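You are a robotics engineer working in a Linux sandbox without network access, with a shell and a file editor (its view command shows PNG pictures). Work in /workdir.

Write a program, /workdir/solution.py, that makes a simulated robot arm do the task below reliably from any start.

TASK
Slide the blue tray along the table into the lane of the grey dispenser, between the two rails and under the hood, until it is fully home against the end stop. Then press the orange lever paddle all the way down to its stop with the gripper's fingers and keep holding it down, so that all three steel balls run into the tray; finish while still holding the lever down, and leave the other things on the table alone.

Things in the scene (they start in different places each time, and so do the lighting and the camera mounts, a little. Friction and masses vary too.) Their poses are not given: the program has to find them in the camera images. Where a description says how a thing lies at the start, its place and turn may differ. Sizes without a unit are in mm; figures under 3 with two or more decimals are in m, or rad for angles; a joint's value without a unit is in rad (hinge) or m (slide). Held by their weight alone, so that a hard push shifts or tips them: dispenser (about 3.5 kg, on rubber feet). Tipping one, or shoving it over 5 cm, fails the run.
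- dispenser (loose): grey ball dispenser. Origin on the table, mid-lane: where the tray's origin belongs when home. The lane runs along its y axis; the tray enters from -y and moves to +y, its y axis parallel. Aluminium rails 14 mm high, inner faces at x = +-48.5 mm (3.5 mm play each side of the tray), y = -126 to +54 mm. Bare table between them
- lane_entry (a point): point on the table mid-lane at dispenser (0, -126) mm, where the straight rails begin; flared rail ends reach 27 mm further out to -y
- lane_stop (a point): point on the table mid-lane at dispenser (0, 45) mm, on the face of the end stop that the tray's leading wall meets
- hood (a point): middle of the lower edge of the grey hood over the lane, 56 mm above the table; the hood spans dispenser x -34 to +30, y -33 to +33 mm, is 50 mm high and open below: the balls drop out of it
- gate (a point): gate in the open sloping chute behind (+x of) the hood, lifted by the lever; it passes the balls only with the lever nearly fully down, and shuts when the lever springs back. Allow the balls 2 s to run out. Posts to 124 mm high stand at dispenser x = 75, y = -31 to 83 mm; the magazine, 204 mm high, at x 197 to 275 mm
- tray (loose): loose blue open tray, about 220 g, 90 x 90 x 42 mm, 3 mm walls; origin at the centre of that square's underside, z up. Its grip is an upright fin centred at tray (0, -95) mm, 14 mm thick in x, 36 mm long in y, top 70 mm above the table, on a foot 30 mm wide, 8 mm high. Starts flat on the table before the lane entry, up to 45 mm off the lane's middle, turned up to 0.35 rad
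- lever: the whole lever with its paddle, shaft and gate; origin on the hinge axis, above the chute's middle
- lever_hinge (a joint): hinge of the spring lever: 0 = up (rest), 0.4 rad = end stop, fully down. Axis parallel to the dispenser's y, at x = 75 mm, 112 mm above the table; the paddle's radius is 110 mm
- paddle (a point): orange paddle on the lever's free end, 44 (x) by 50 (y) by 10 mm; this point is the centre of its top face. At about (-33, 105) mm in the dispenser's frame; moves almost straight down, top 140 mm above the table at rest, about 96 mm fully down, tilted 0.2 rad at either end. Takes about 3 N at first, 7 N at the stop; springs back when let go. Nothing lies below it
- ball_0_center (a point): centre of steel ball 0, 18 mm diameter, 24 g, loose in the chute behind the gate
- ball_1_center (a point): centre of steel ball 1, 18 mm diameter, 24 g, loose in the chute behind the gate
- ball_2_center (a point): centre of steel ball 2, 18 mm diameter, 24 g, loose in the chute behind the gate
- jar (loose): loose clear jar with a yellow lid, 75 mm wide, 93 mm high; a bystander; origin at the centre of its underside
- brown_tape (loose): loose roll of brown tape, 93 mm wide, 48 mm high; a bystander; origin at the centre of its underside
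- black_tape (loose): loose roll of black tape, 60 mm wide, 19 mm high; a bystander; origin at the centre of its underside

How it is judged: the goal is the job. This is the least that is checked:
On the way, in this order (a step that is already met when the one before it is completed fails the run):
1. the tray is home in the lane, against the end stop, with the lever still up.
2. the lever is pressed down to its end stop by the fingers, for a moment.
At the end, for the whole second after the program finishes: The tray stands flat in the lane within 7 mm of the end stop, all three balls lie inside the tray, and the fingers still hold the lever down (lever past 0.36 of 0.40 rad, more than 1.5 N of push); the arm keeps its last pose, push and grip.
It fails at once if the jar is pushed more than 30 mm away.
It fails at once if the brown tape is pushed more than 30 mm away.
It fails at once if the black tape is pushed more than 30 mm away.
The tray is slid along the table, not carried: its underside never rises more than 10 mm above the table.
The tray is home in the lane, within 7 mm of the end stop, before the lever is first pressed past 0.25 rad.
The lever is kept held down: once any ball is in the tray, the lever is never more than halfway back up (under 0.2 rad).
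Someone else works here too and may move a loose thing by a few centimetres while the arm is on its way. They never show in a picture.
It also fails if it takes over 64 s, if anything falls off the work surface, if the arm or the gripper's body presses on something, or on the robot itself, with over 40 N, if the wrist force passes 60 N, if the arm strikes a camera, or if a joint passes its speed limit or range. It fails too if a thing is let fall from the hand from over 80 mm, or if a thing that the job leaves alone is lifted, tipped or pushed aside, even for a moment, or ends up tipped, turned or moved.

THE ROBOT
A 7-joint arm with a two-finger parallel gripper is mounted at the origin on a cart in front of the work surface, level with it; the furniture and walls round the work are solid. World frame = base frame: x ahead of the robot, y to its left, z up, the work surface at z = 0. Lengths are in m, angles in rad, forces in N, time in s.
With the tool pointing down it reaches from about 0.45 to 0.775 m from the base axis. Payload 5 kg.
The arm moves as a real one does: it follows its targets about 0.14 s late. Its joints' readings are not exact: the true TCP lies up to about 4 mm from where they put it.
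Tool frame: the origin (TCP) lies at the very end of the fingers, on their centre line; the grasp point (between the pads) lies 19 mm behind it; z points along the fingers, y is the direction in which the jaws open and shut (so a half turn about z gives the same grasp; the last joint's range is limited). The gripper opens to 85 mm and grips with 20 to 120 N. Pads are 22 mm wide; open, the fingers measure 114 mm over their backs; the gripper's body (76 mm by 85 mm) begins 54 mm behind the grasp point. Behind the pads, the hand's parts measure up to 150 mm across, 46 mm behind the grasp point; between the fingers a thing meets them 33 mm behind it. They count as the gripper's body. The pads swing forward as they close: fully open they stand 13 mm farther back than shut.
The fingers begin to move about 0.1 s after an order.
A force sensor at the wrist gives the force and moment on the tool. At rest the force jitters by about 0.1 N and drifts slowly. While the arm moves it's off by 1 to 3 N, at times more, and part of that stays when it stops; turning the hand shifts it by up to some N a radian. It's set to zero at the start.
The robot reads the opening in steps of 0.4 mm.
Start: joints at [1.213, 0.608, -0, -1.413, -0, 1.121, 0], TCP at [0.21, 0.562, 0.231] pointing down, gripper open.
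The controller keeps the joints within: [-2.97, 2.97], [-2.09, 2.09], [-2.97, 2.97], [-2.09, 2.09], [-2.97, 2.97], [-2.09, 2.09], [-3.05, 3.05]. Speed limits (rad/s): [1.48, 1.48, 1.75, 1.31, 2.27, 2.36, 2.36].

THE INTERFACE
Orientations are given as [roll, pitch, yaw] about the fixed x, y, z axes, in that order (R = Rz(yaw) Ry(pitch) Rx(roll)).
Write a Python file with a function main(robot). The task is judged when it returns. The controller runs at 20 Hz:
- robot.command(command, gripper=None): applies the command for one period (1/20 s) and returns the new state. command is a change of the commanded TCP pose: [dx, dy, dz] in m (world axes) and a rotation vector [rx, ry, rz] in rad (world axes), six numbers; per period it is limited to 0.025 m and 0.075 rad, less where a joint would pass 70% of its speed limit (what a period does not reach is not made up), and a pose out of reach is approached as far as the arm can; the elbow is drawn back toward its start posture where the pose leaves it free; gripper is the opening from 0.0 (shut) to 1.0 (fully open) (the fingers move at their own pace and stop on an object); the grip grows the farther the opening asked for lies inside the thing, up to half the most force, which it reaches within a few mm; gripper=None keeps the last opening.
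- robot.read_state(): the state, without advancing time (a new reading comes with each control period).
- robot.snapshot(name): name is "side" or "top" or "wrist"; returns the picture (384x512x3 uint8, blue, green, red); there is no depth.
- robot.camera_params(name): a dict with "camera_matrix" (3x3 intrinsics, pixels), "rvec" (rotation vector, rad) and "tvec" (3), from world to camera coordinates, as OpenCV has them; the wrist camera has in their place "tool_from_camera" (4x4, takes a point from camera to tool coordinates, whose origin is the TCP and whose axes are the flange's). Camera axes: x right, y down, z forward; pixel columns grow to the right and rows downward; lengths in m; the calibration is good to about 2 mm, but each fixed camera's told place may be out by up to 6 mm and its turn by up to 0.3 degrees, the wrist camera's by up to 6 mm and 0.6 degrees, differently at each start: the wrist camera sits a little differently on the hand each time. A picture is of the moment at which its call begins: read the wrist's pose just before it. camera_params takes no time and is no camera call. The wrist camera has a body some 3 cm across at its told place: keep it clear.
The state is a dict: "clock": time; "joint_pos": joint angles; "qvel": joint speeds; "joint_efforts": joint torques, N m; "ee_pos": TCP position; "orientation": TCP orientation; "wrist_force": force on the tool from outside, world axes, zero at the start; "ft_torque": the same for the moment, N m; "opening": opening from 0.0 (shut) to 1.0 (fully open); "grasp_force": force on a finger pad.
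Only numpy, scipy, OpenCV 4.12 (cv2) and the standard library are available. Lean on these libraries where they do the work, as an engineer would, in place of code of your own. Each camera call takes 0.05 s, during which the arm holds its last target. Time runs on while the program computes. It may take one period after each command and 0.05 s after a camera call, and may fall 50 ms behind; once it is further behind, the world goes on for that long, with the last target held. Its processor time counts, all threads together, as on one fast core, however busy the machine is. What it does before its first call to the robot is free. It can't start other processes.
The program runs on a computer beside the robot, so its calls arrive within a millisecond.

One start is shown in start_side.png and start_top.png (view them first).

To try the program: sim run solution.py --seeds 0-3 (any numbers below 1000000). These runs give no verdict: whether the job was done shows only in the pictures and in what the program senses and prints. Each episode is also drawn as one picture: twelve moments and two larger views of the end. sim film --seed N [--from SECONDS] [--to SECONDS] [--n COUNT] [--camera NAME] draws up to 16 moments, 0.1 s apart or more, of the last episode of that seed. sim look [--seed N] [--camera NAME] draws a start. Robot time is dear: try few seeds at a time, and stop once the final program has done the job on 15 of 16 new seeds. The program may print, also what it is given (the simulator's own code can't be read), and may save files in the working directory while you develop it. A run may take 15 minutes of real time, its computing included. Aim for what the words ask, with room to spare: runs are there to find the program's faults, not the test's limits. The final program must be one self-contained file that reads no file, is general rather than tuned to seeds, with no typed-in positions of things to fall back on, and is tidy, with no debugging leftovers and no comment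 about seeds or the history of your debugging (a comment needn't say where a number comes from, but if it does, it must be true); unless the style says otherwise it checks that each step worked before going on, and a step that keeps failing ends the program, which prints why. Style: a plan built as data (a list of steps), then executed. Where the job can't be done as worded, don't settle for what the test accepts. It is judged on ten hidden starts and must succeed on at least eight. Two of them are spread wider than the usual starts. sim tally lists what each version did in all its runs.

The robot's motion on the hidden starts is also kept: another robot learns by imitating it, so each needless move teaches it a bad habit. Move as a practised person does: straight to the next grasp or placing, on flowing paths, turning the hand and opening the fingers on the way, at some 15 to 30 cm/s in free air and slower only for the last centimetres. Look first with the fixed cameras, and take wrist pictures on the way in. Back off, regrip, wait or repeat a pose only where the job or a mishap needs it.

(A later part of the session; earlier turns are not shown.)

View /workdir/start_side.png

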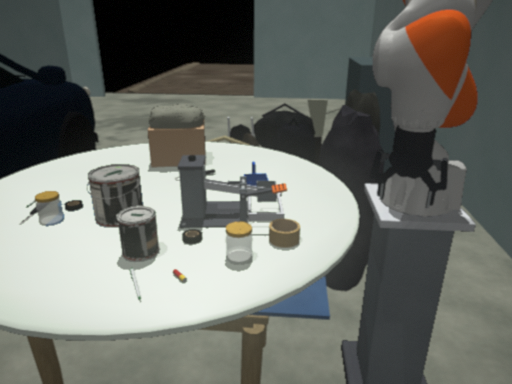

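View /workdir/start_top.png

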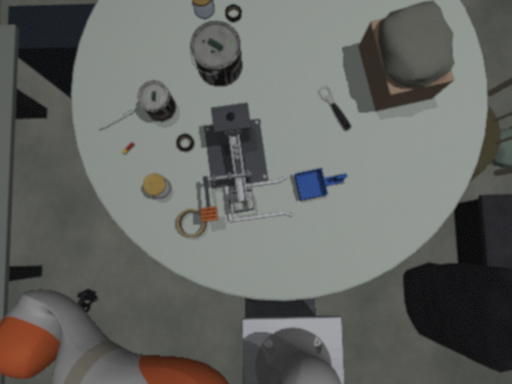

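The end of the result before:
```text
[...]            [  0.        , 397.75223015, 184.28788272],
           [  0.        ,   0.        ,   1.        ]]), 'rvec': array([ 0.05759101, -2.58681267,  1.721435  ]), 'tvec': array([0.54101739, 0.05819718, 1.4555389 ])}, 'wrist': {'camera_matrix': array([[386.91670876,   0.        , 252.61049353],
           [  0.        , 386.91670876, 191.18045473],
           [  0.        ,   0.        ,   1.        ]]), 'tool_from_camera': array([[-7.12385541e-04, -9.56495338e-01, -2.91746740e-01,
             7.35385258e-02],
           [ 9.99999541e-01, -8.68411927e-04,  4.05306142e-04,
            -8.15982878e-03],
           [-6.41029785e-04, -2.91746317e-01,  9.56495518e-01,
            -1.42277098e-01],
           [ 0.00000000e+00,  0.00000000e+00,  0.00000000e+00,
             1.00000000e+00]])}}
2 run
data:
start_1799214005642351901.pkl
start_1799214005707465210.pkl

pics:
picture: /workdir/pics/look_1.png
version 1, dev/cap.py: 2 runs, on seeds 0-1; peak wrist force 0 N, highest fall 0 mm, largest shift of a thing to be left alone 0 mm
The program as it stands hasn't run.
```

```bash
cd /workdir; for s in 3 4 5 6 7 8 9 10; do sim look --seed $s --camera top; done; ls pics; python3 -c "
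import cv2,glob,pickle,numpy as np
print([cv2.imread(f).shape for f in glob.glob('pics/*')])
ims=[]
for f in sorted(glob.glob('data/start*')):
    d=pickle.load(open(f,'rb'))
    for n in ('top','side'):
        R=cv2.Rodrigues(d[n+'_p']['rvec'])[0]; print(n,-R.T@d[n+'_p']['tvec'],R[2])
    ims.append(np.hstack([d['top'],d['side'],d['wrist']]))
cv2.imwrite('a.png',np.vstack(ims))
d=pickle.load(open(sorted(glob.glob('data/start*'))[0],'rb'))
cv2.imwrite('b.png',cv2.resize(cv2.imread('start_top.png')[80:260,150:370],None,fx=5,fy=5,interpolation=cv2.INTER_CUBIC))
cv2.imwrite('c.png',cv2.resize(cv2.imread('start_side.png')[130:280,150:330],None,fx=6,fy=6,interpolation=cv2.INTER_CUBIC))
"
```

View /workdir/a.png

View /workdir/b.png

View /workdir/c.png

```text
picture: /workdir/pics/look_2.png
picture: /workdir/pics/look_3.png
picture: /workdir/pics/look_4.png
picture: /workdir/pics/look_5.png
picture: /workdir/pics/look_6.png
picture: /workdir/pics/look_7.png
picture: /workdir/pics/look_8.png
picture: /workdir/pics/look_9.png
look_1.png
look_2.png
look_3.png
look_4.png
look_5.png
look_6.png
look_7.png
look_8.png
look_9.png
[(384, 512, 3), (384, 512, 3), (384, 512, 3), (384, 512, 3), (384, 512, 3), (384, 512, 3), (384, 512, 3), (384, 512, 3), (384, 512, 3)]
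top [0.41962242 0.13406397 1.41407902] [ 0.10568087 -0.00151747 -0.99439894]
side [0.45262044 1.34025557 0.59639378] [ 0.06566971 -0.92759587 -0.36776813]
top [0.41939865 0.12337337 1.40959526] [ 0.08116618 -0.00656277 -0.99667898]
side [0.47020275 1.34524718 0.61959635] [ 0.04866834 -0.92122869 -0.38596514]
```

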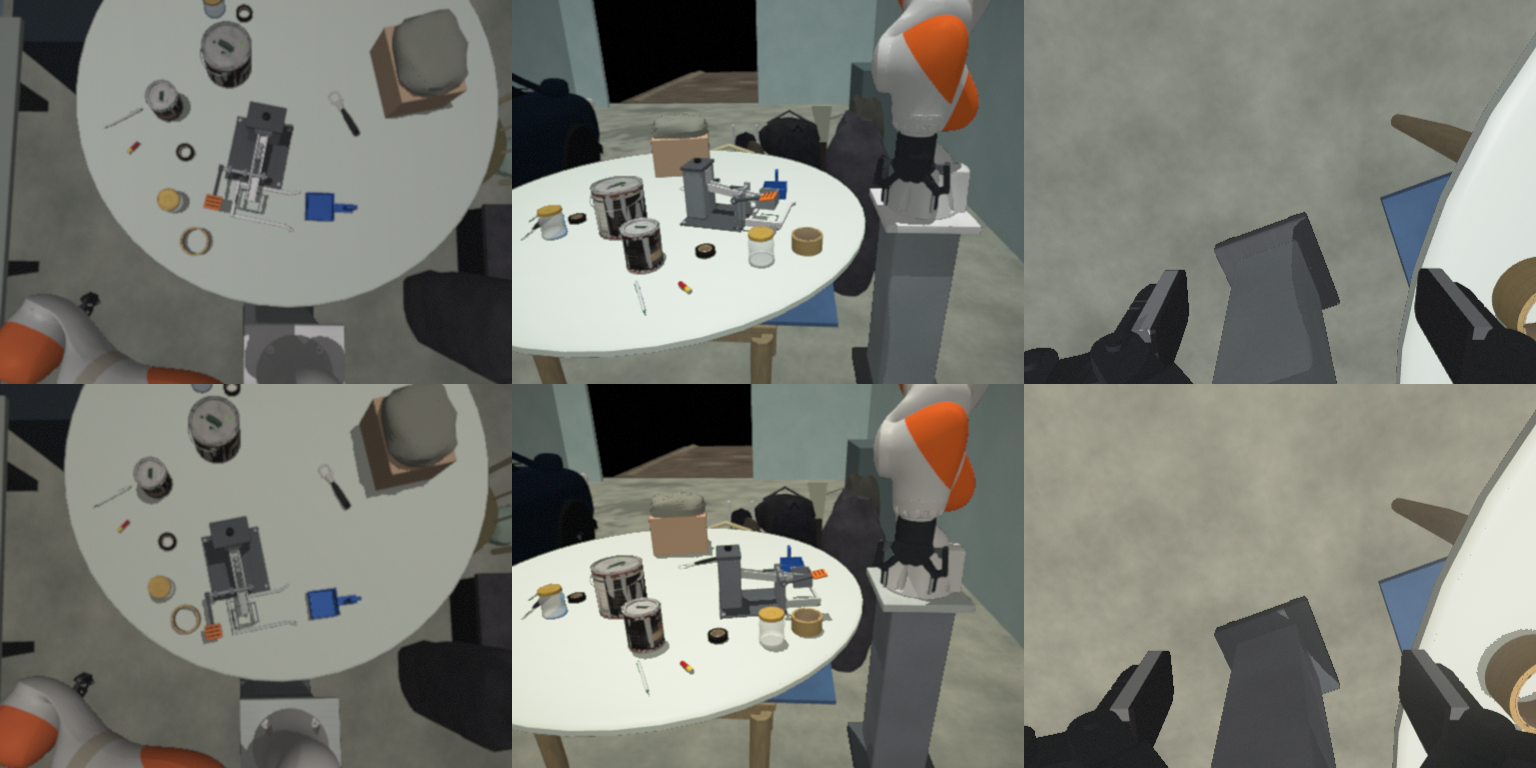

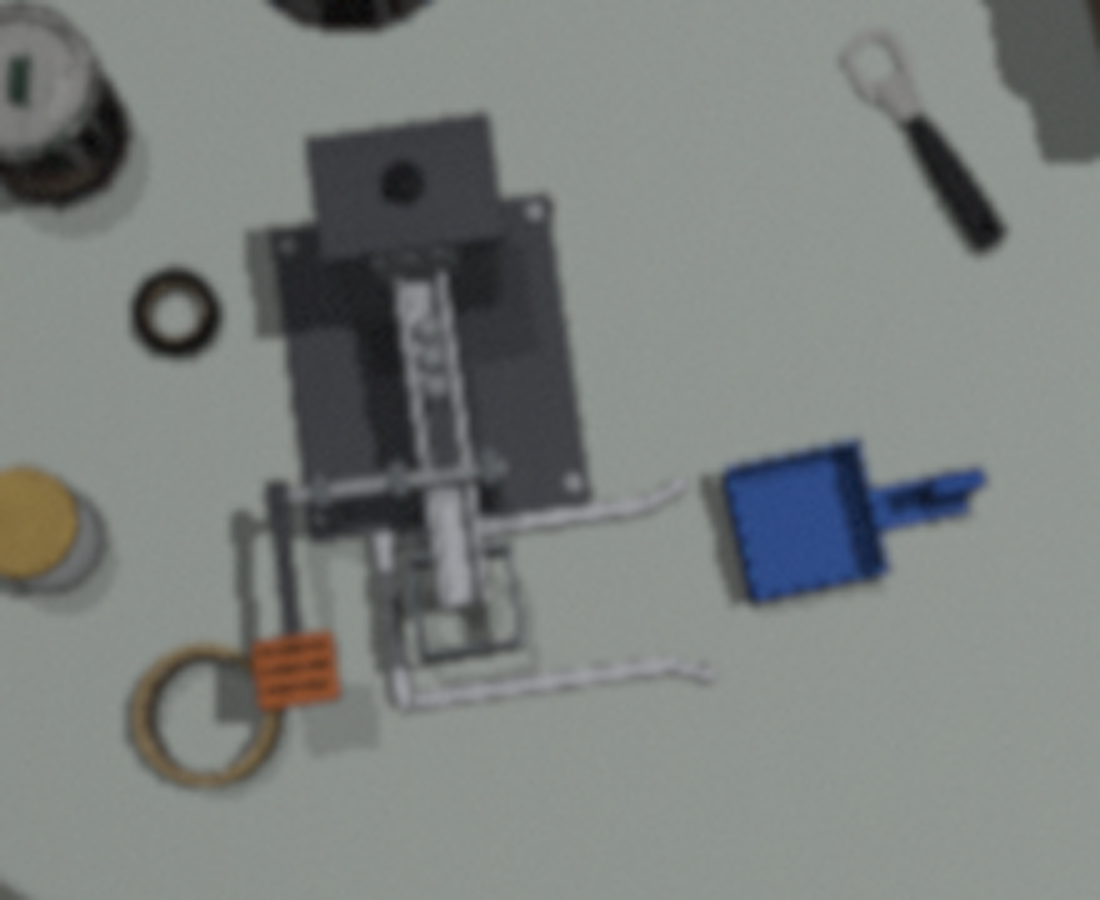

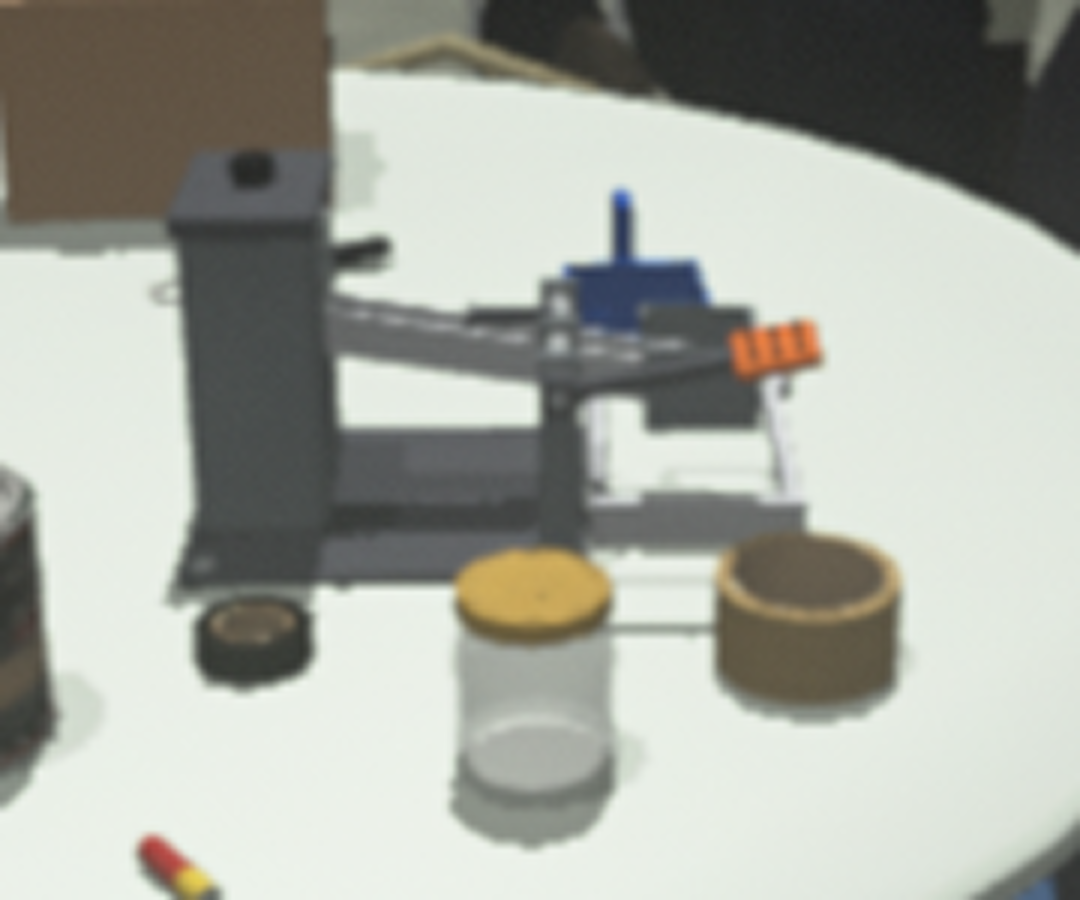

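```bash
cd /workdir; python3 -c "
import cv2,glob,numpy as np
I=[cv2.imread(f) for f in sorted(glob.glob('pics/look*'))]
cv2.imwrite('a.png',np.vstack([np.hstack(I[i*3:i*3+3]) for i in range(3)]))"
```

View /workdir/a.png

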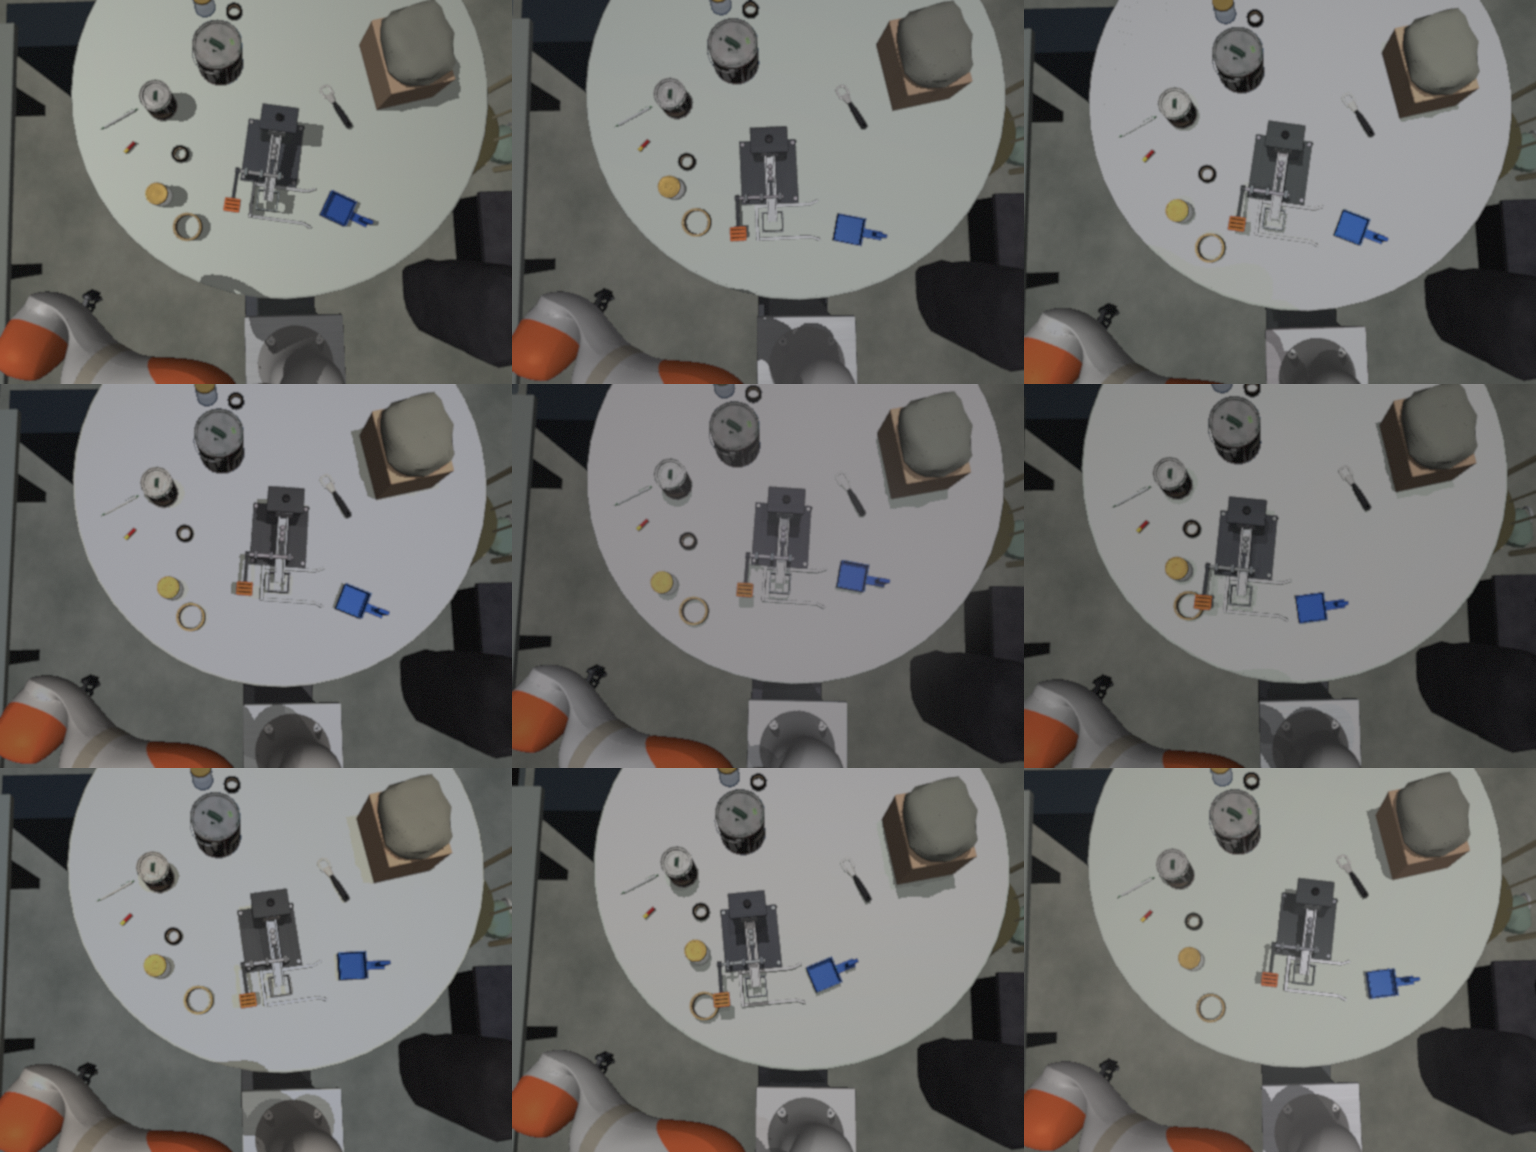

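```bash
cd /workdir; cat > dev/cap2.py <<'E'
import numpy as np, cv2, pickle, time
from scipy.spatial.transform import Rotation as Ro
def main(robot):
    s=robot.read_state(); out=[]
    def snap(n):
        st=robot.read_state(); out.append(dict(name=n,state=st,img=robot.snapshot(n),p=robot.camera_params(n)))
    snap('top'); snap('side')
    p=s['ee_pos'].copy(); yaw=s['orientation'][2]
    def go(q,y,g=None,mid=False):
        nonlocal p,yaw
        q=np.array(q); n=int(max(np.linalg.norm(q-p)/0.01,abs(y-yaw)/0.04))+4
        u=np.linspace(0,1,n+1); u=np.diff(u*u*(3-2*u))
        for i,d in enumerate(u):
            robot.command([*((q-p)*d),0,0,(y-yaw)*d],g)
            if mid and i==n//2: snap('wrist')
        p=q;yaw=y
        for i in range(6): robot.command([0]*6)
        snap('wrist')
    go([.5,.3,.24],1.4)
    go([.54,.12,.24],1.4,mid=True)
    go([.52,0,.22],1.4,0.5)
    go([.5,-.17,.16],1.5,mid=True); snap('top')
    go([.5,-.19,.10],1.5)
    go([.55,0,.25],1.4,0.0)
    go([.68,.1,.27],1.4)
    go([.68,.1,.27],0.3)
    go([.6,.1,.25],-0.9)
    go([.52,.1,.2],-1.7)
    pickle.dump(out,open('/workdir/data/multi0.pkl','wb'))
E
sim run dev/cap2.py --seeds 0; python3 -c "
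import cv2,pickle,numpy as np
o=pickle.load(open('data/multi0.pkl','rb'))
I=[x['img'] for x in o[2:]]
for x in o: print(x['name'],x['state']['clock'],x['state']['ee_pos'].round(4),x['state']['orientation'].round(3),x['state']['wrist_force'].round(1),x['state']['opening'])
I=I[:12]
cv2.imwrite('a.png',np.vstack([np.hstack(I[i*3:i*3+3]) for i in range(4)]))"
```

View /workdir/a.png

```text
seed 0: ran (17.5 s)
  peaks (forces smoothed over 0.04 s; joint_speed as a share of its limit): {'wrist_N': 2.36, 'joint_speed': 0.63}
seed 0 drawn, picture: /workdir/pics/film_3_0.png
1 run
top 0.0 [0.2101 0.562  0.2313] [-3.142 -0.     1.213] [0. 0. 0.] 0.9989929742388759
side 0.05 [0.2101 0.562  0.2313] [ 3.142 -0.     1.213] [-0. -0.  0.] 0.9989929742388759
wrist 2.55 [0.4999 0.3001 0.24  ] [-3.142  0.     1.4  ] [-0.2  0.  -0.3] 0.9989929742388759
wrist 3.2 [0.516  0.2293 0.24  ] [-3.142  0.     1.4  ] [-0.7 -0.1 -0.2] 0.9989929742388759
wrist 4.05 [0.54   0.1201 0.24  ] [3.142 0.    1.4  ] [-0.3  0.3 -0.1] 0.9989929742388759
wrist 5.2 [5.2e-01 2.0e-04 2.2e-01] [-3.142  0.     1.4  ] [-0.4 -0.2 -0.2] 0.5015690866510538
wrist 5.85 [ 0.5126 -0.0668  0.1965] [ 3.141 -0.     1.44 ] [ 0.2 -0.1 -0.1] 0.5015690866510538
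wrist 6.7 [ 0.5    -0.1698  0.1601] [3.142 0.    1.5  ] [-0.1  0.3  0. ] 0.5015690866510538
top 6.75 [ 0.5  -0.17  0.16] [-3.142  0.     1.5  ] [-0.1  0.4  0. ] 0.5015690866510538
wrist 7.6 [ 0.5    -0.19    0.1002] [-3.141  0.     1.5  ] [-0.   0.2 -0.2] 0.5015690866510538
wrist 9.35 [ 5.500e-01 -2.000e-04  2.499e-01] [3.142 0.    1.4  ] [ 0.  0. -0.] 0.0
wrist 10.7 [0.6798 0.0998 0.2699] [3.142 0.    1.4  ] [ 0.1 -0.   0.2] 0.0
wrist 12.6 [0.68 0.1  0.27] [-3.142  0.     0.301] [ 0.5 -0.2  0. ] 0.0
wrist 14.65 [0.6  0.1  0.25] [-3.142  0.    -0.899] [ 0.2 -0.9 -0.1] 0.0
wrist 16.15 [0.5201 0.1    0.2   ] [ 3.142  0.    -1.699] [-0.1 -0.9 -0.1] 0.0
```

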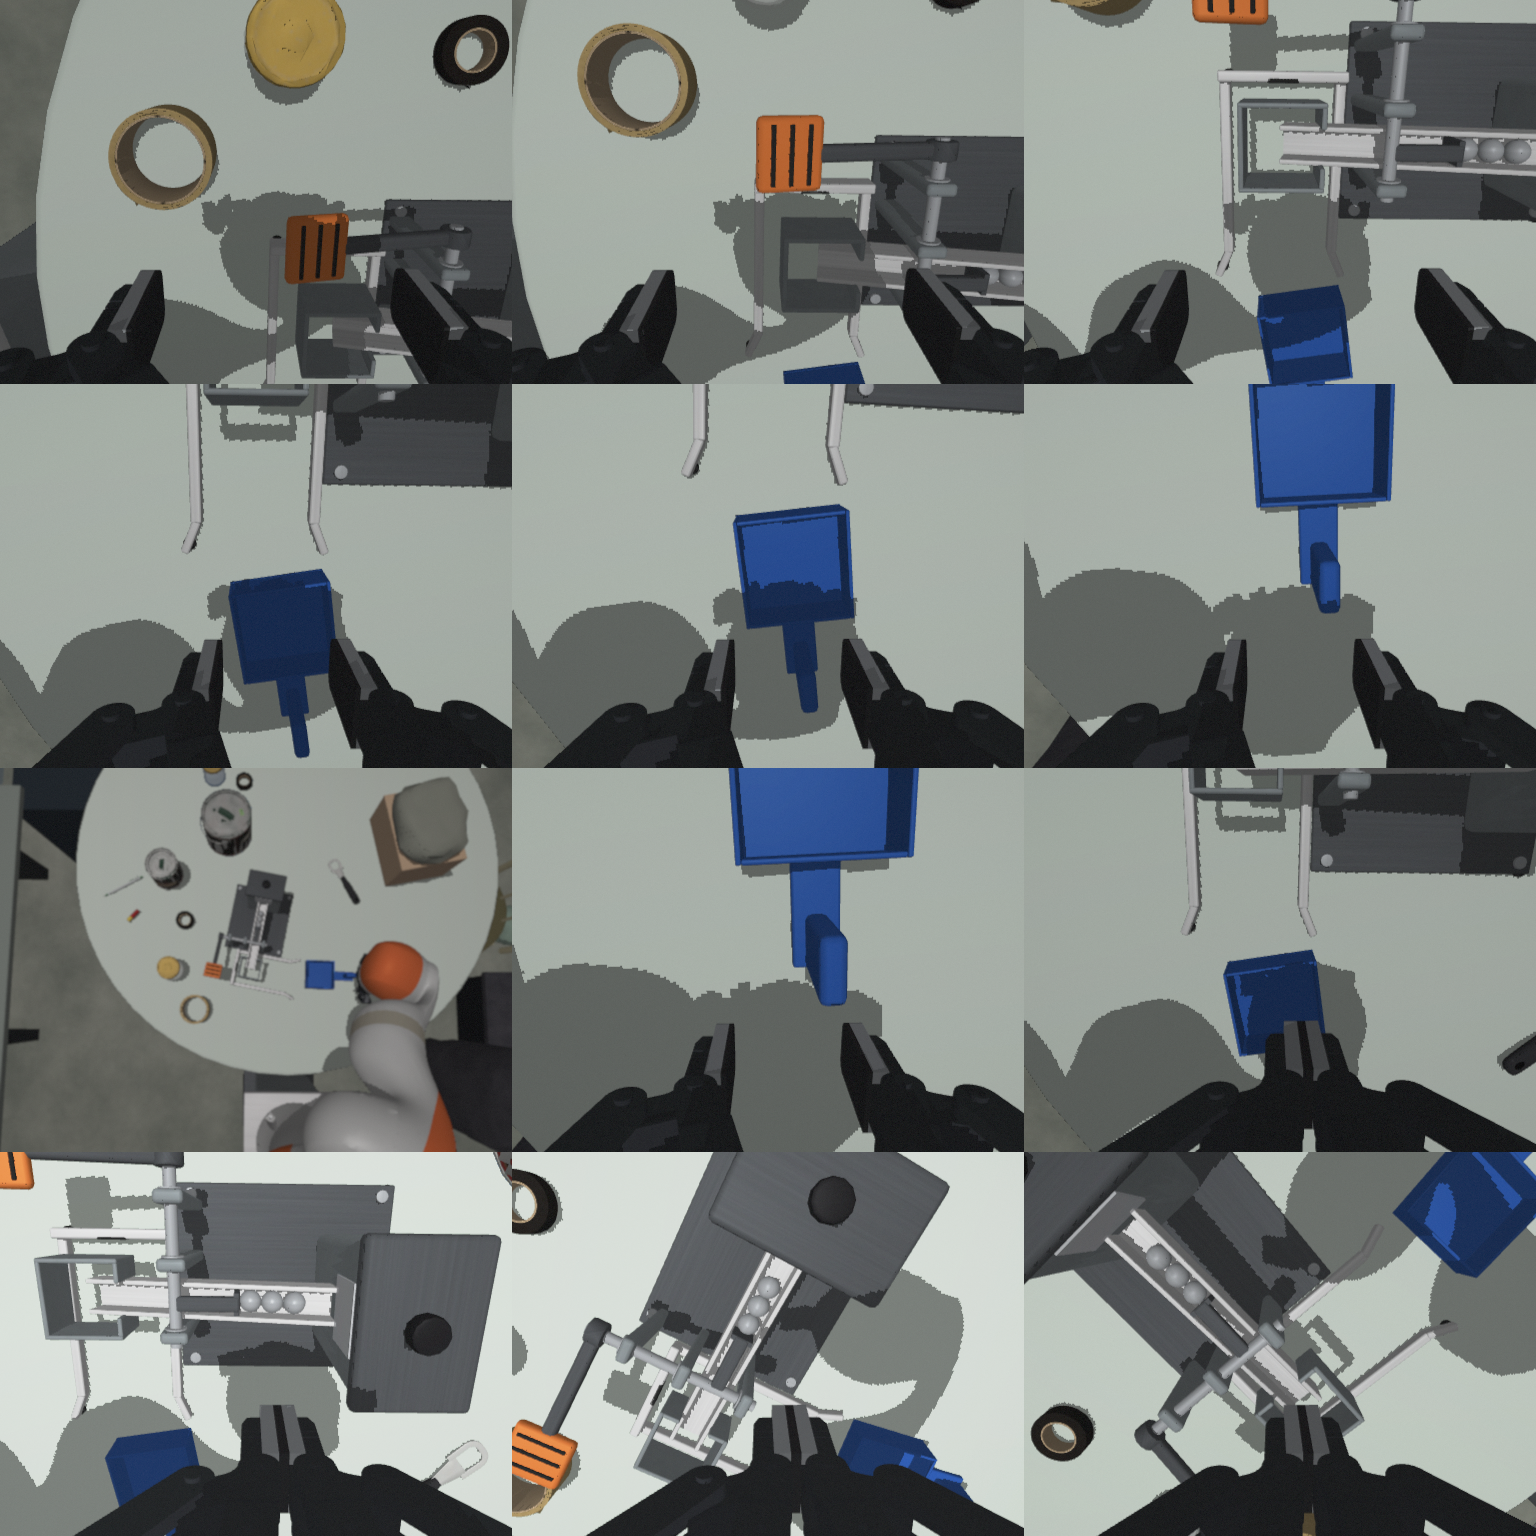

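```bash
cd /workdir; python3 -c "
import cv2,pickle,numpy as np
o=pickle.load(open('data/multi0.pkl','rb'))
z=lambda i,f=3:cv2.resize(o[i]['img'],None,fx=f,fy=f,interpolation=cv2.INTER_CUBIC)
cv2.imwrite('a.png',z(4));cv2.imwrite('b.png',z(11));cv2.imwrite('c.png',z(14));cv2.imwrite('d.png',z(6))"
```

View /workdir/a.png

View /workdir/b.png

View /workdir/c.png

View /workdir/d.png

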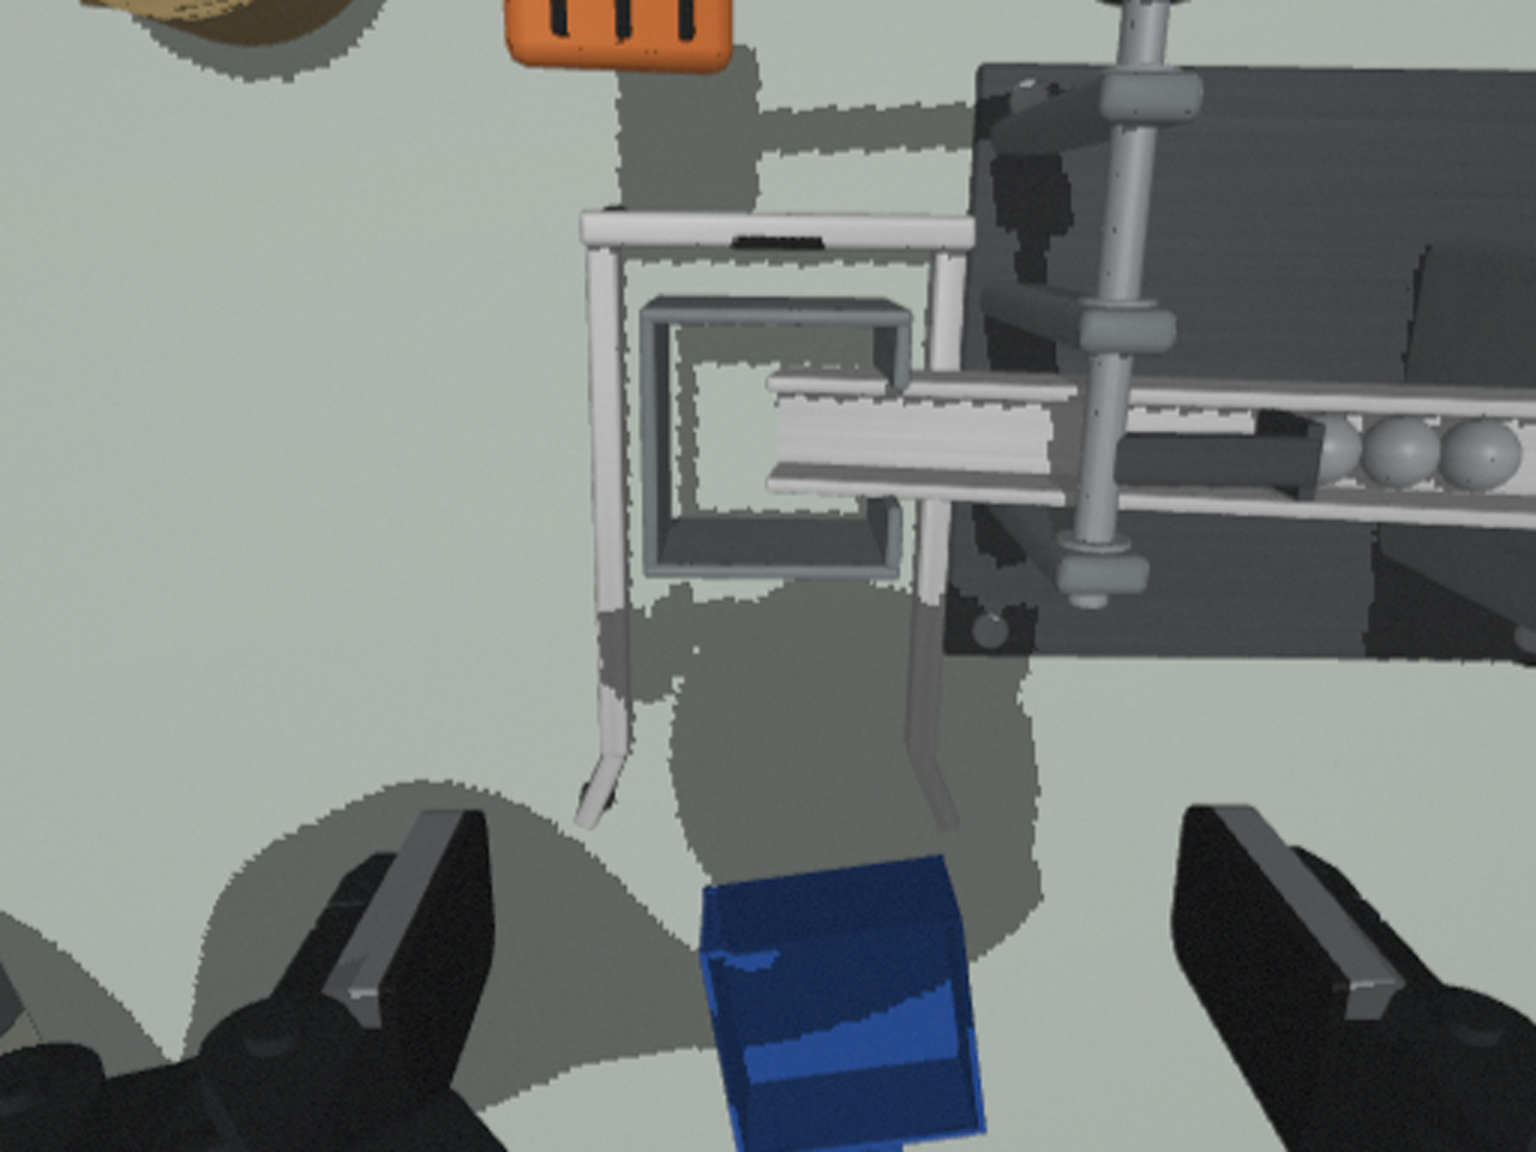

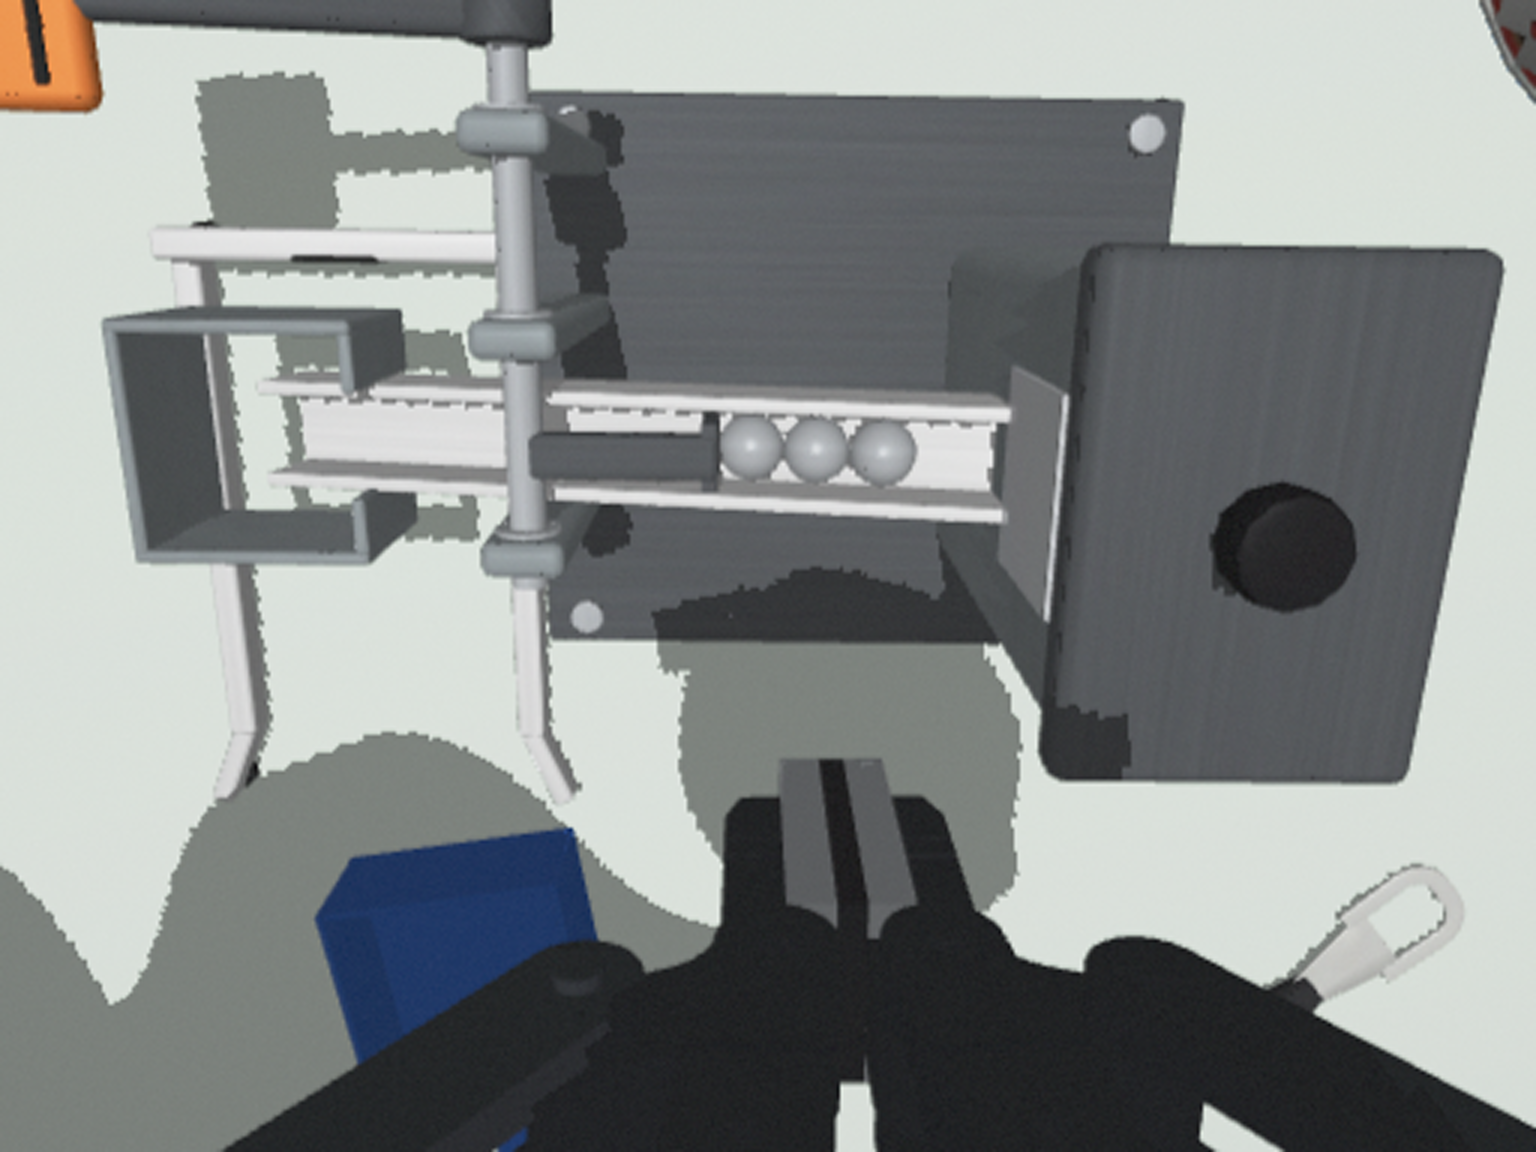

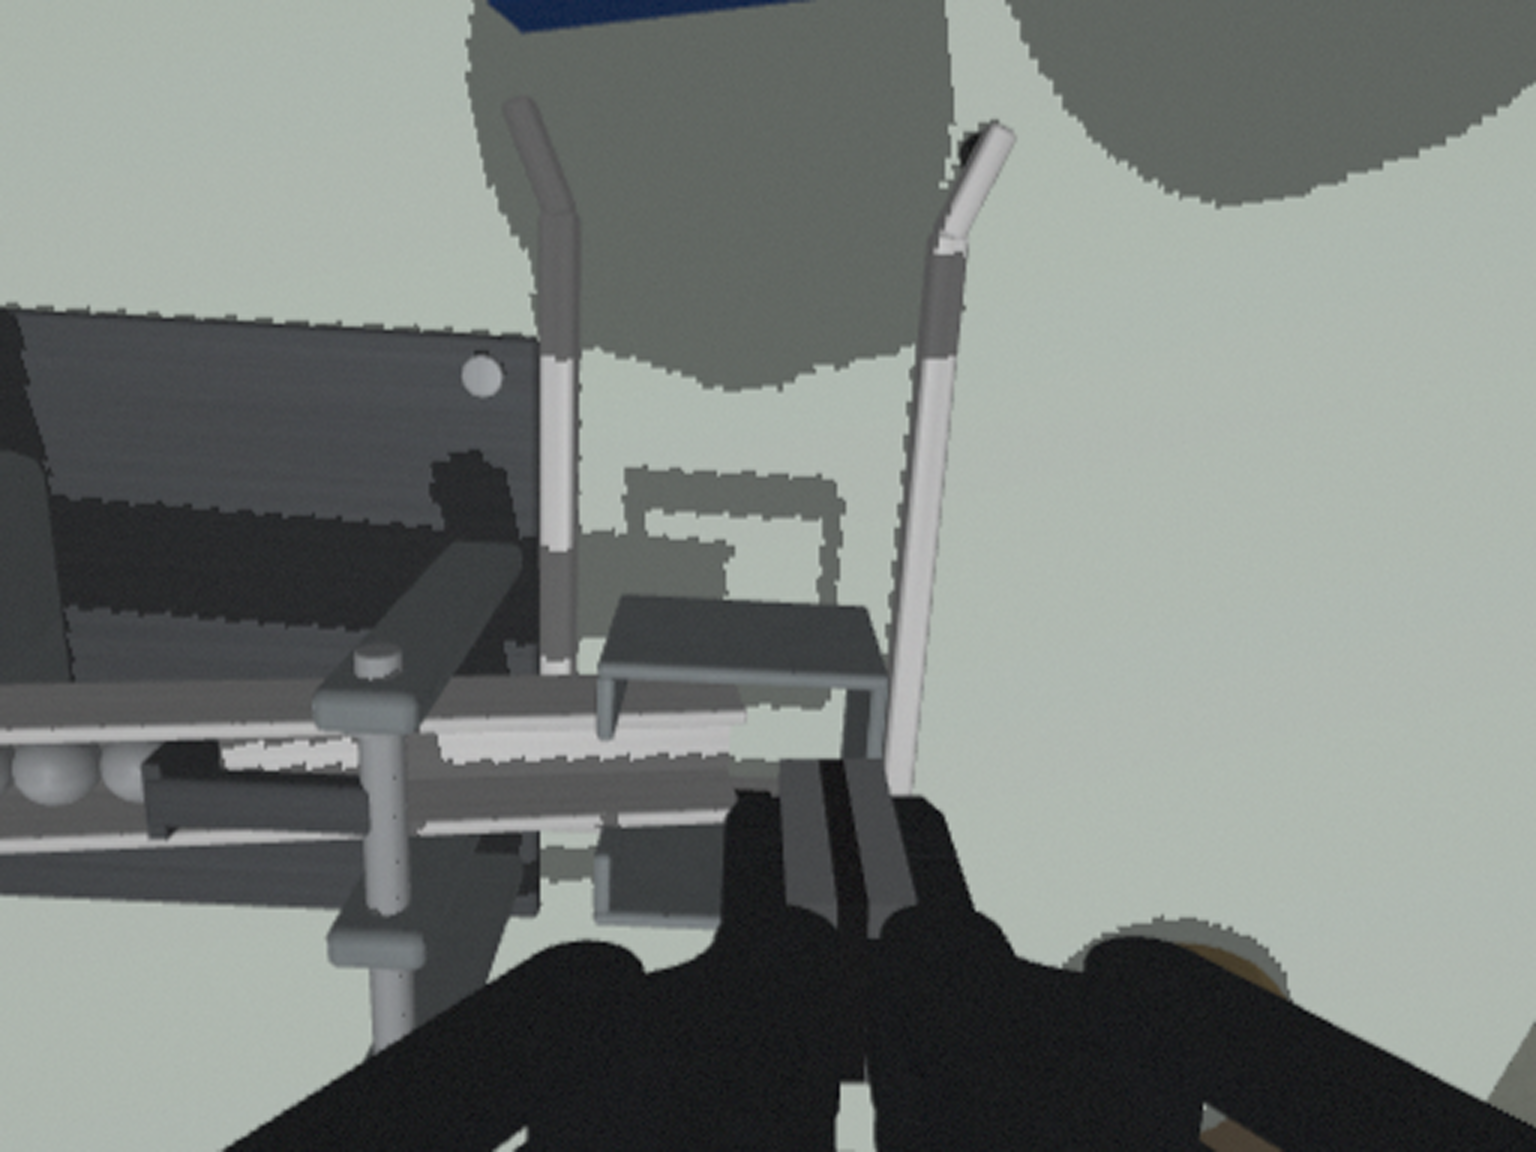

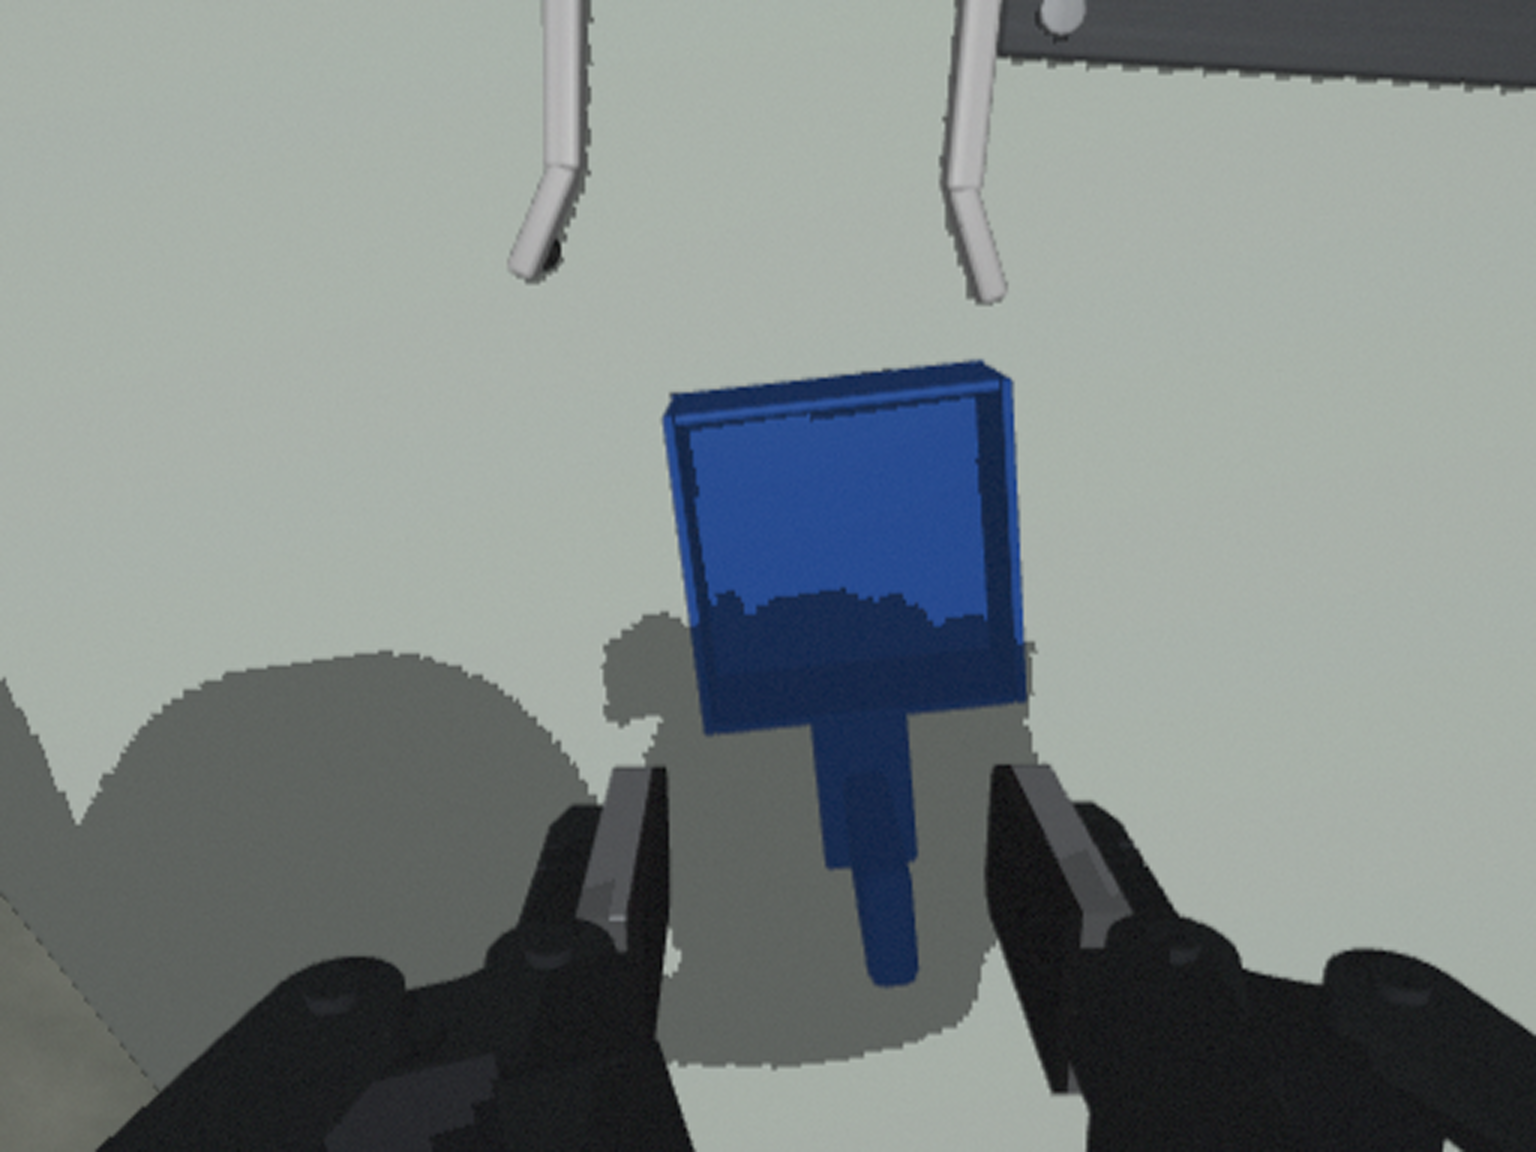

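```bash
cd /workdir; cat > dev/ba.py <<'E'
import numpy as np,pickle,cv2
from scipy.optimize import least_squares
from scipy.spatial.transform import Rotation as Ro
o=pickle.load(open('data/multi0.pkl','rb'))
known=dict(h1=(-34,33,106),h2=(30,33,106),h3=(-34,-33,106),h4=(30,-33,106),b1=(-34,33,56),b2=(30,33,56),b3=(-34,-33,56),b4=(30,-33,56))
obs={4:dict(h1=(641,311),h2=(911,312),h3=(644,576),h4=(899,577),b1=(660,296),b2=(888,299),p01=(977,64),p00=(944,654),bolt=(990,631),rl=(613,754),rr=(921,757),fl=(583,825),fr=(950,828),e1=(581,212),e2=(581,246)),
11:dict(h1=(104,320),h2=(352,321),h3=(136,562),h4=(369,563),b2=(402,311),p00=(552,638),bolt=(586,617),rl=(243,735),rr=(534,735),fl=(224,797),fr=(568,799),e1=(150,227),e2=(150,257)),
14:dict(h4=(598,668),h3=(887,677),b4=(622,596),b3=(866,607),p00=(538,339),bolt=(482,376),p01=(538,912),rr=(558,212),fr=(516,100),rl=(950,238),fl=(1005,128)),
6:dict(p00=(998,52),bolt=(1062,13),rl=(561,166),fl=(522,274),rr=(963,187),fr=(990,299))}
names=sorted({k for v in obs.values() for k in v}-set(known))
def cam(i,x):
    s=o[i]['state'];T=np.eye(4);T[:3,:3]=Ro.from_euler('xyz',s['orientation']).as_matrix();T[:3,3]=s['ee_pos']
    E=np.eye(4);E[:3,:3]=Ro.from_rotvec(x[7:10]).as_matrix();E[:3,3]=x[4:7]
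    D=np.eye(4);D[:3,:3]=Ro.from_euler('z',x[3]).as_matrix();D[:3,3]=x[:3]
    return np.linalg.inv(T@o[i]['p']['tool_from_camera']@E)@D
K=o[4]['p']['camera_matrix']
def proj(i,x,P):
    T=cam(i,x);q=(np.array(P)/1000@T[:3,:3].T+T[:3,3])@K.T;return q[...,:2]/q[...,2:]
def res(x):
    P=dict(known,**dict(zip(names,x[10:].reshape(-1,3))))
    r=[proj(i,x,P[k])-((np.array(u)+.5)/3-.5) for i in obs for k,u in obs[i].items()]
    return np.r_[np.concatenate(r),x[2]/.003,x[4:7]/.004,x[7:10]/.006]
x=least_squares(res,np.r_[.52,.17,0,-.2,np.zeros(6+3*len(names))],x_scale='jac').x
print(x[:10].round(4),res(x).std())
for n,p in zip(names,x[10:].reshape(-1,3)):print(n,p.round(1))
def back(i,u,z):
    T=np.linalg.inv(cam(i,x));d=T[:3,:3]@np.linalg.inv(K)@np.r_[(np.array(u)+.5)/3-.5,1];return ((T[:3,3]+d*(z/1000-T[2,3])/d[2])*1000).round(1)
print('p11',back(11,(1184,101),10))
for u in [(1085,243),(1505,250),(1407,783),(1038,779)]:print('mag',back(11,u,204),back(11,u,195))
for u in [(1101,72),(1202,120),(1080,310),(1175,350),(1058,555),(1148,592)]:print('post',back(4,u,124))
for u in [(766,373),(766,491)]:print('chute',back(4,u,85))
for u in [(3*311,3*145)]:print('arm',back(3,u,125))
np.save('data/x0.npy',x[:10])
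E
python3 dev/ba.py
```

```text
[ 5.421e-01  1.460e-01 -2.000e-04 -1.900e-01 -1.400e-03 -4.700e-03
 -1.800e-03  4.000e-04  4.700e-03  7.100e-03] 0.5899153847936984
bolt [ 75.1 -80.7   9.8]
e1 [-57.8  54.5  26.1]
e2 [-57.7  45.1  29. ]
fl [ -65.  -154.1   12.5]
fr [  64.9 -154.1   11.6]
p00 [ 60.6 -90.8   4.7]
p01 [60.3 98.9  1.9]
rl [ -53.3 -125.6   15.7]
rr [  53.5 -125.9   13.8]
p11 [272.8  97.9  10. ]
mag [191.   56.1 204. ] [193.5  56.  195. ]
mag [264.3  55.9 204. ] [270.   55.7 195. ]
mag [265.3 -46.7 204. ] [271.  -51.2 195. ]
mag [191.4 -46.5 204. ] [193.9 -51.  195. ]
post [ 63.8  82.8 124. ]
post [ 85.9  73.9 124. ]
post [ 64.   34.8 124. ]
post [ 85.8  26.5 124. ]
post [ 64.1 -20.8 124. ]
post [ 86.  -29.6 124. ]
chute [-3.8 15.5 85. ]
chute [ -3.3 -15.2  85. ]
arm [-10.9 109.9 125. ]
```

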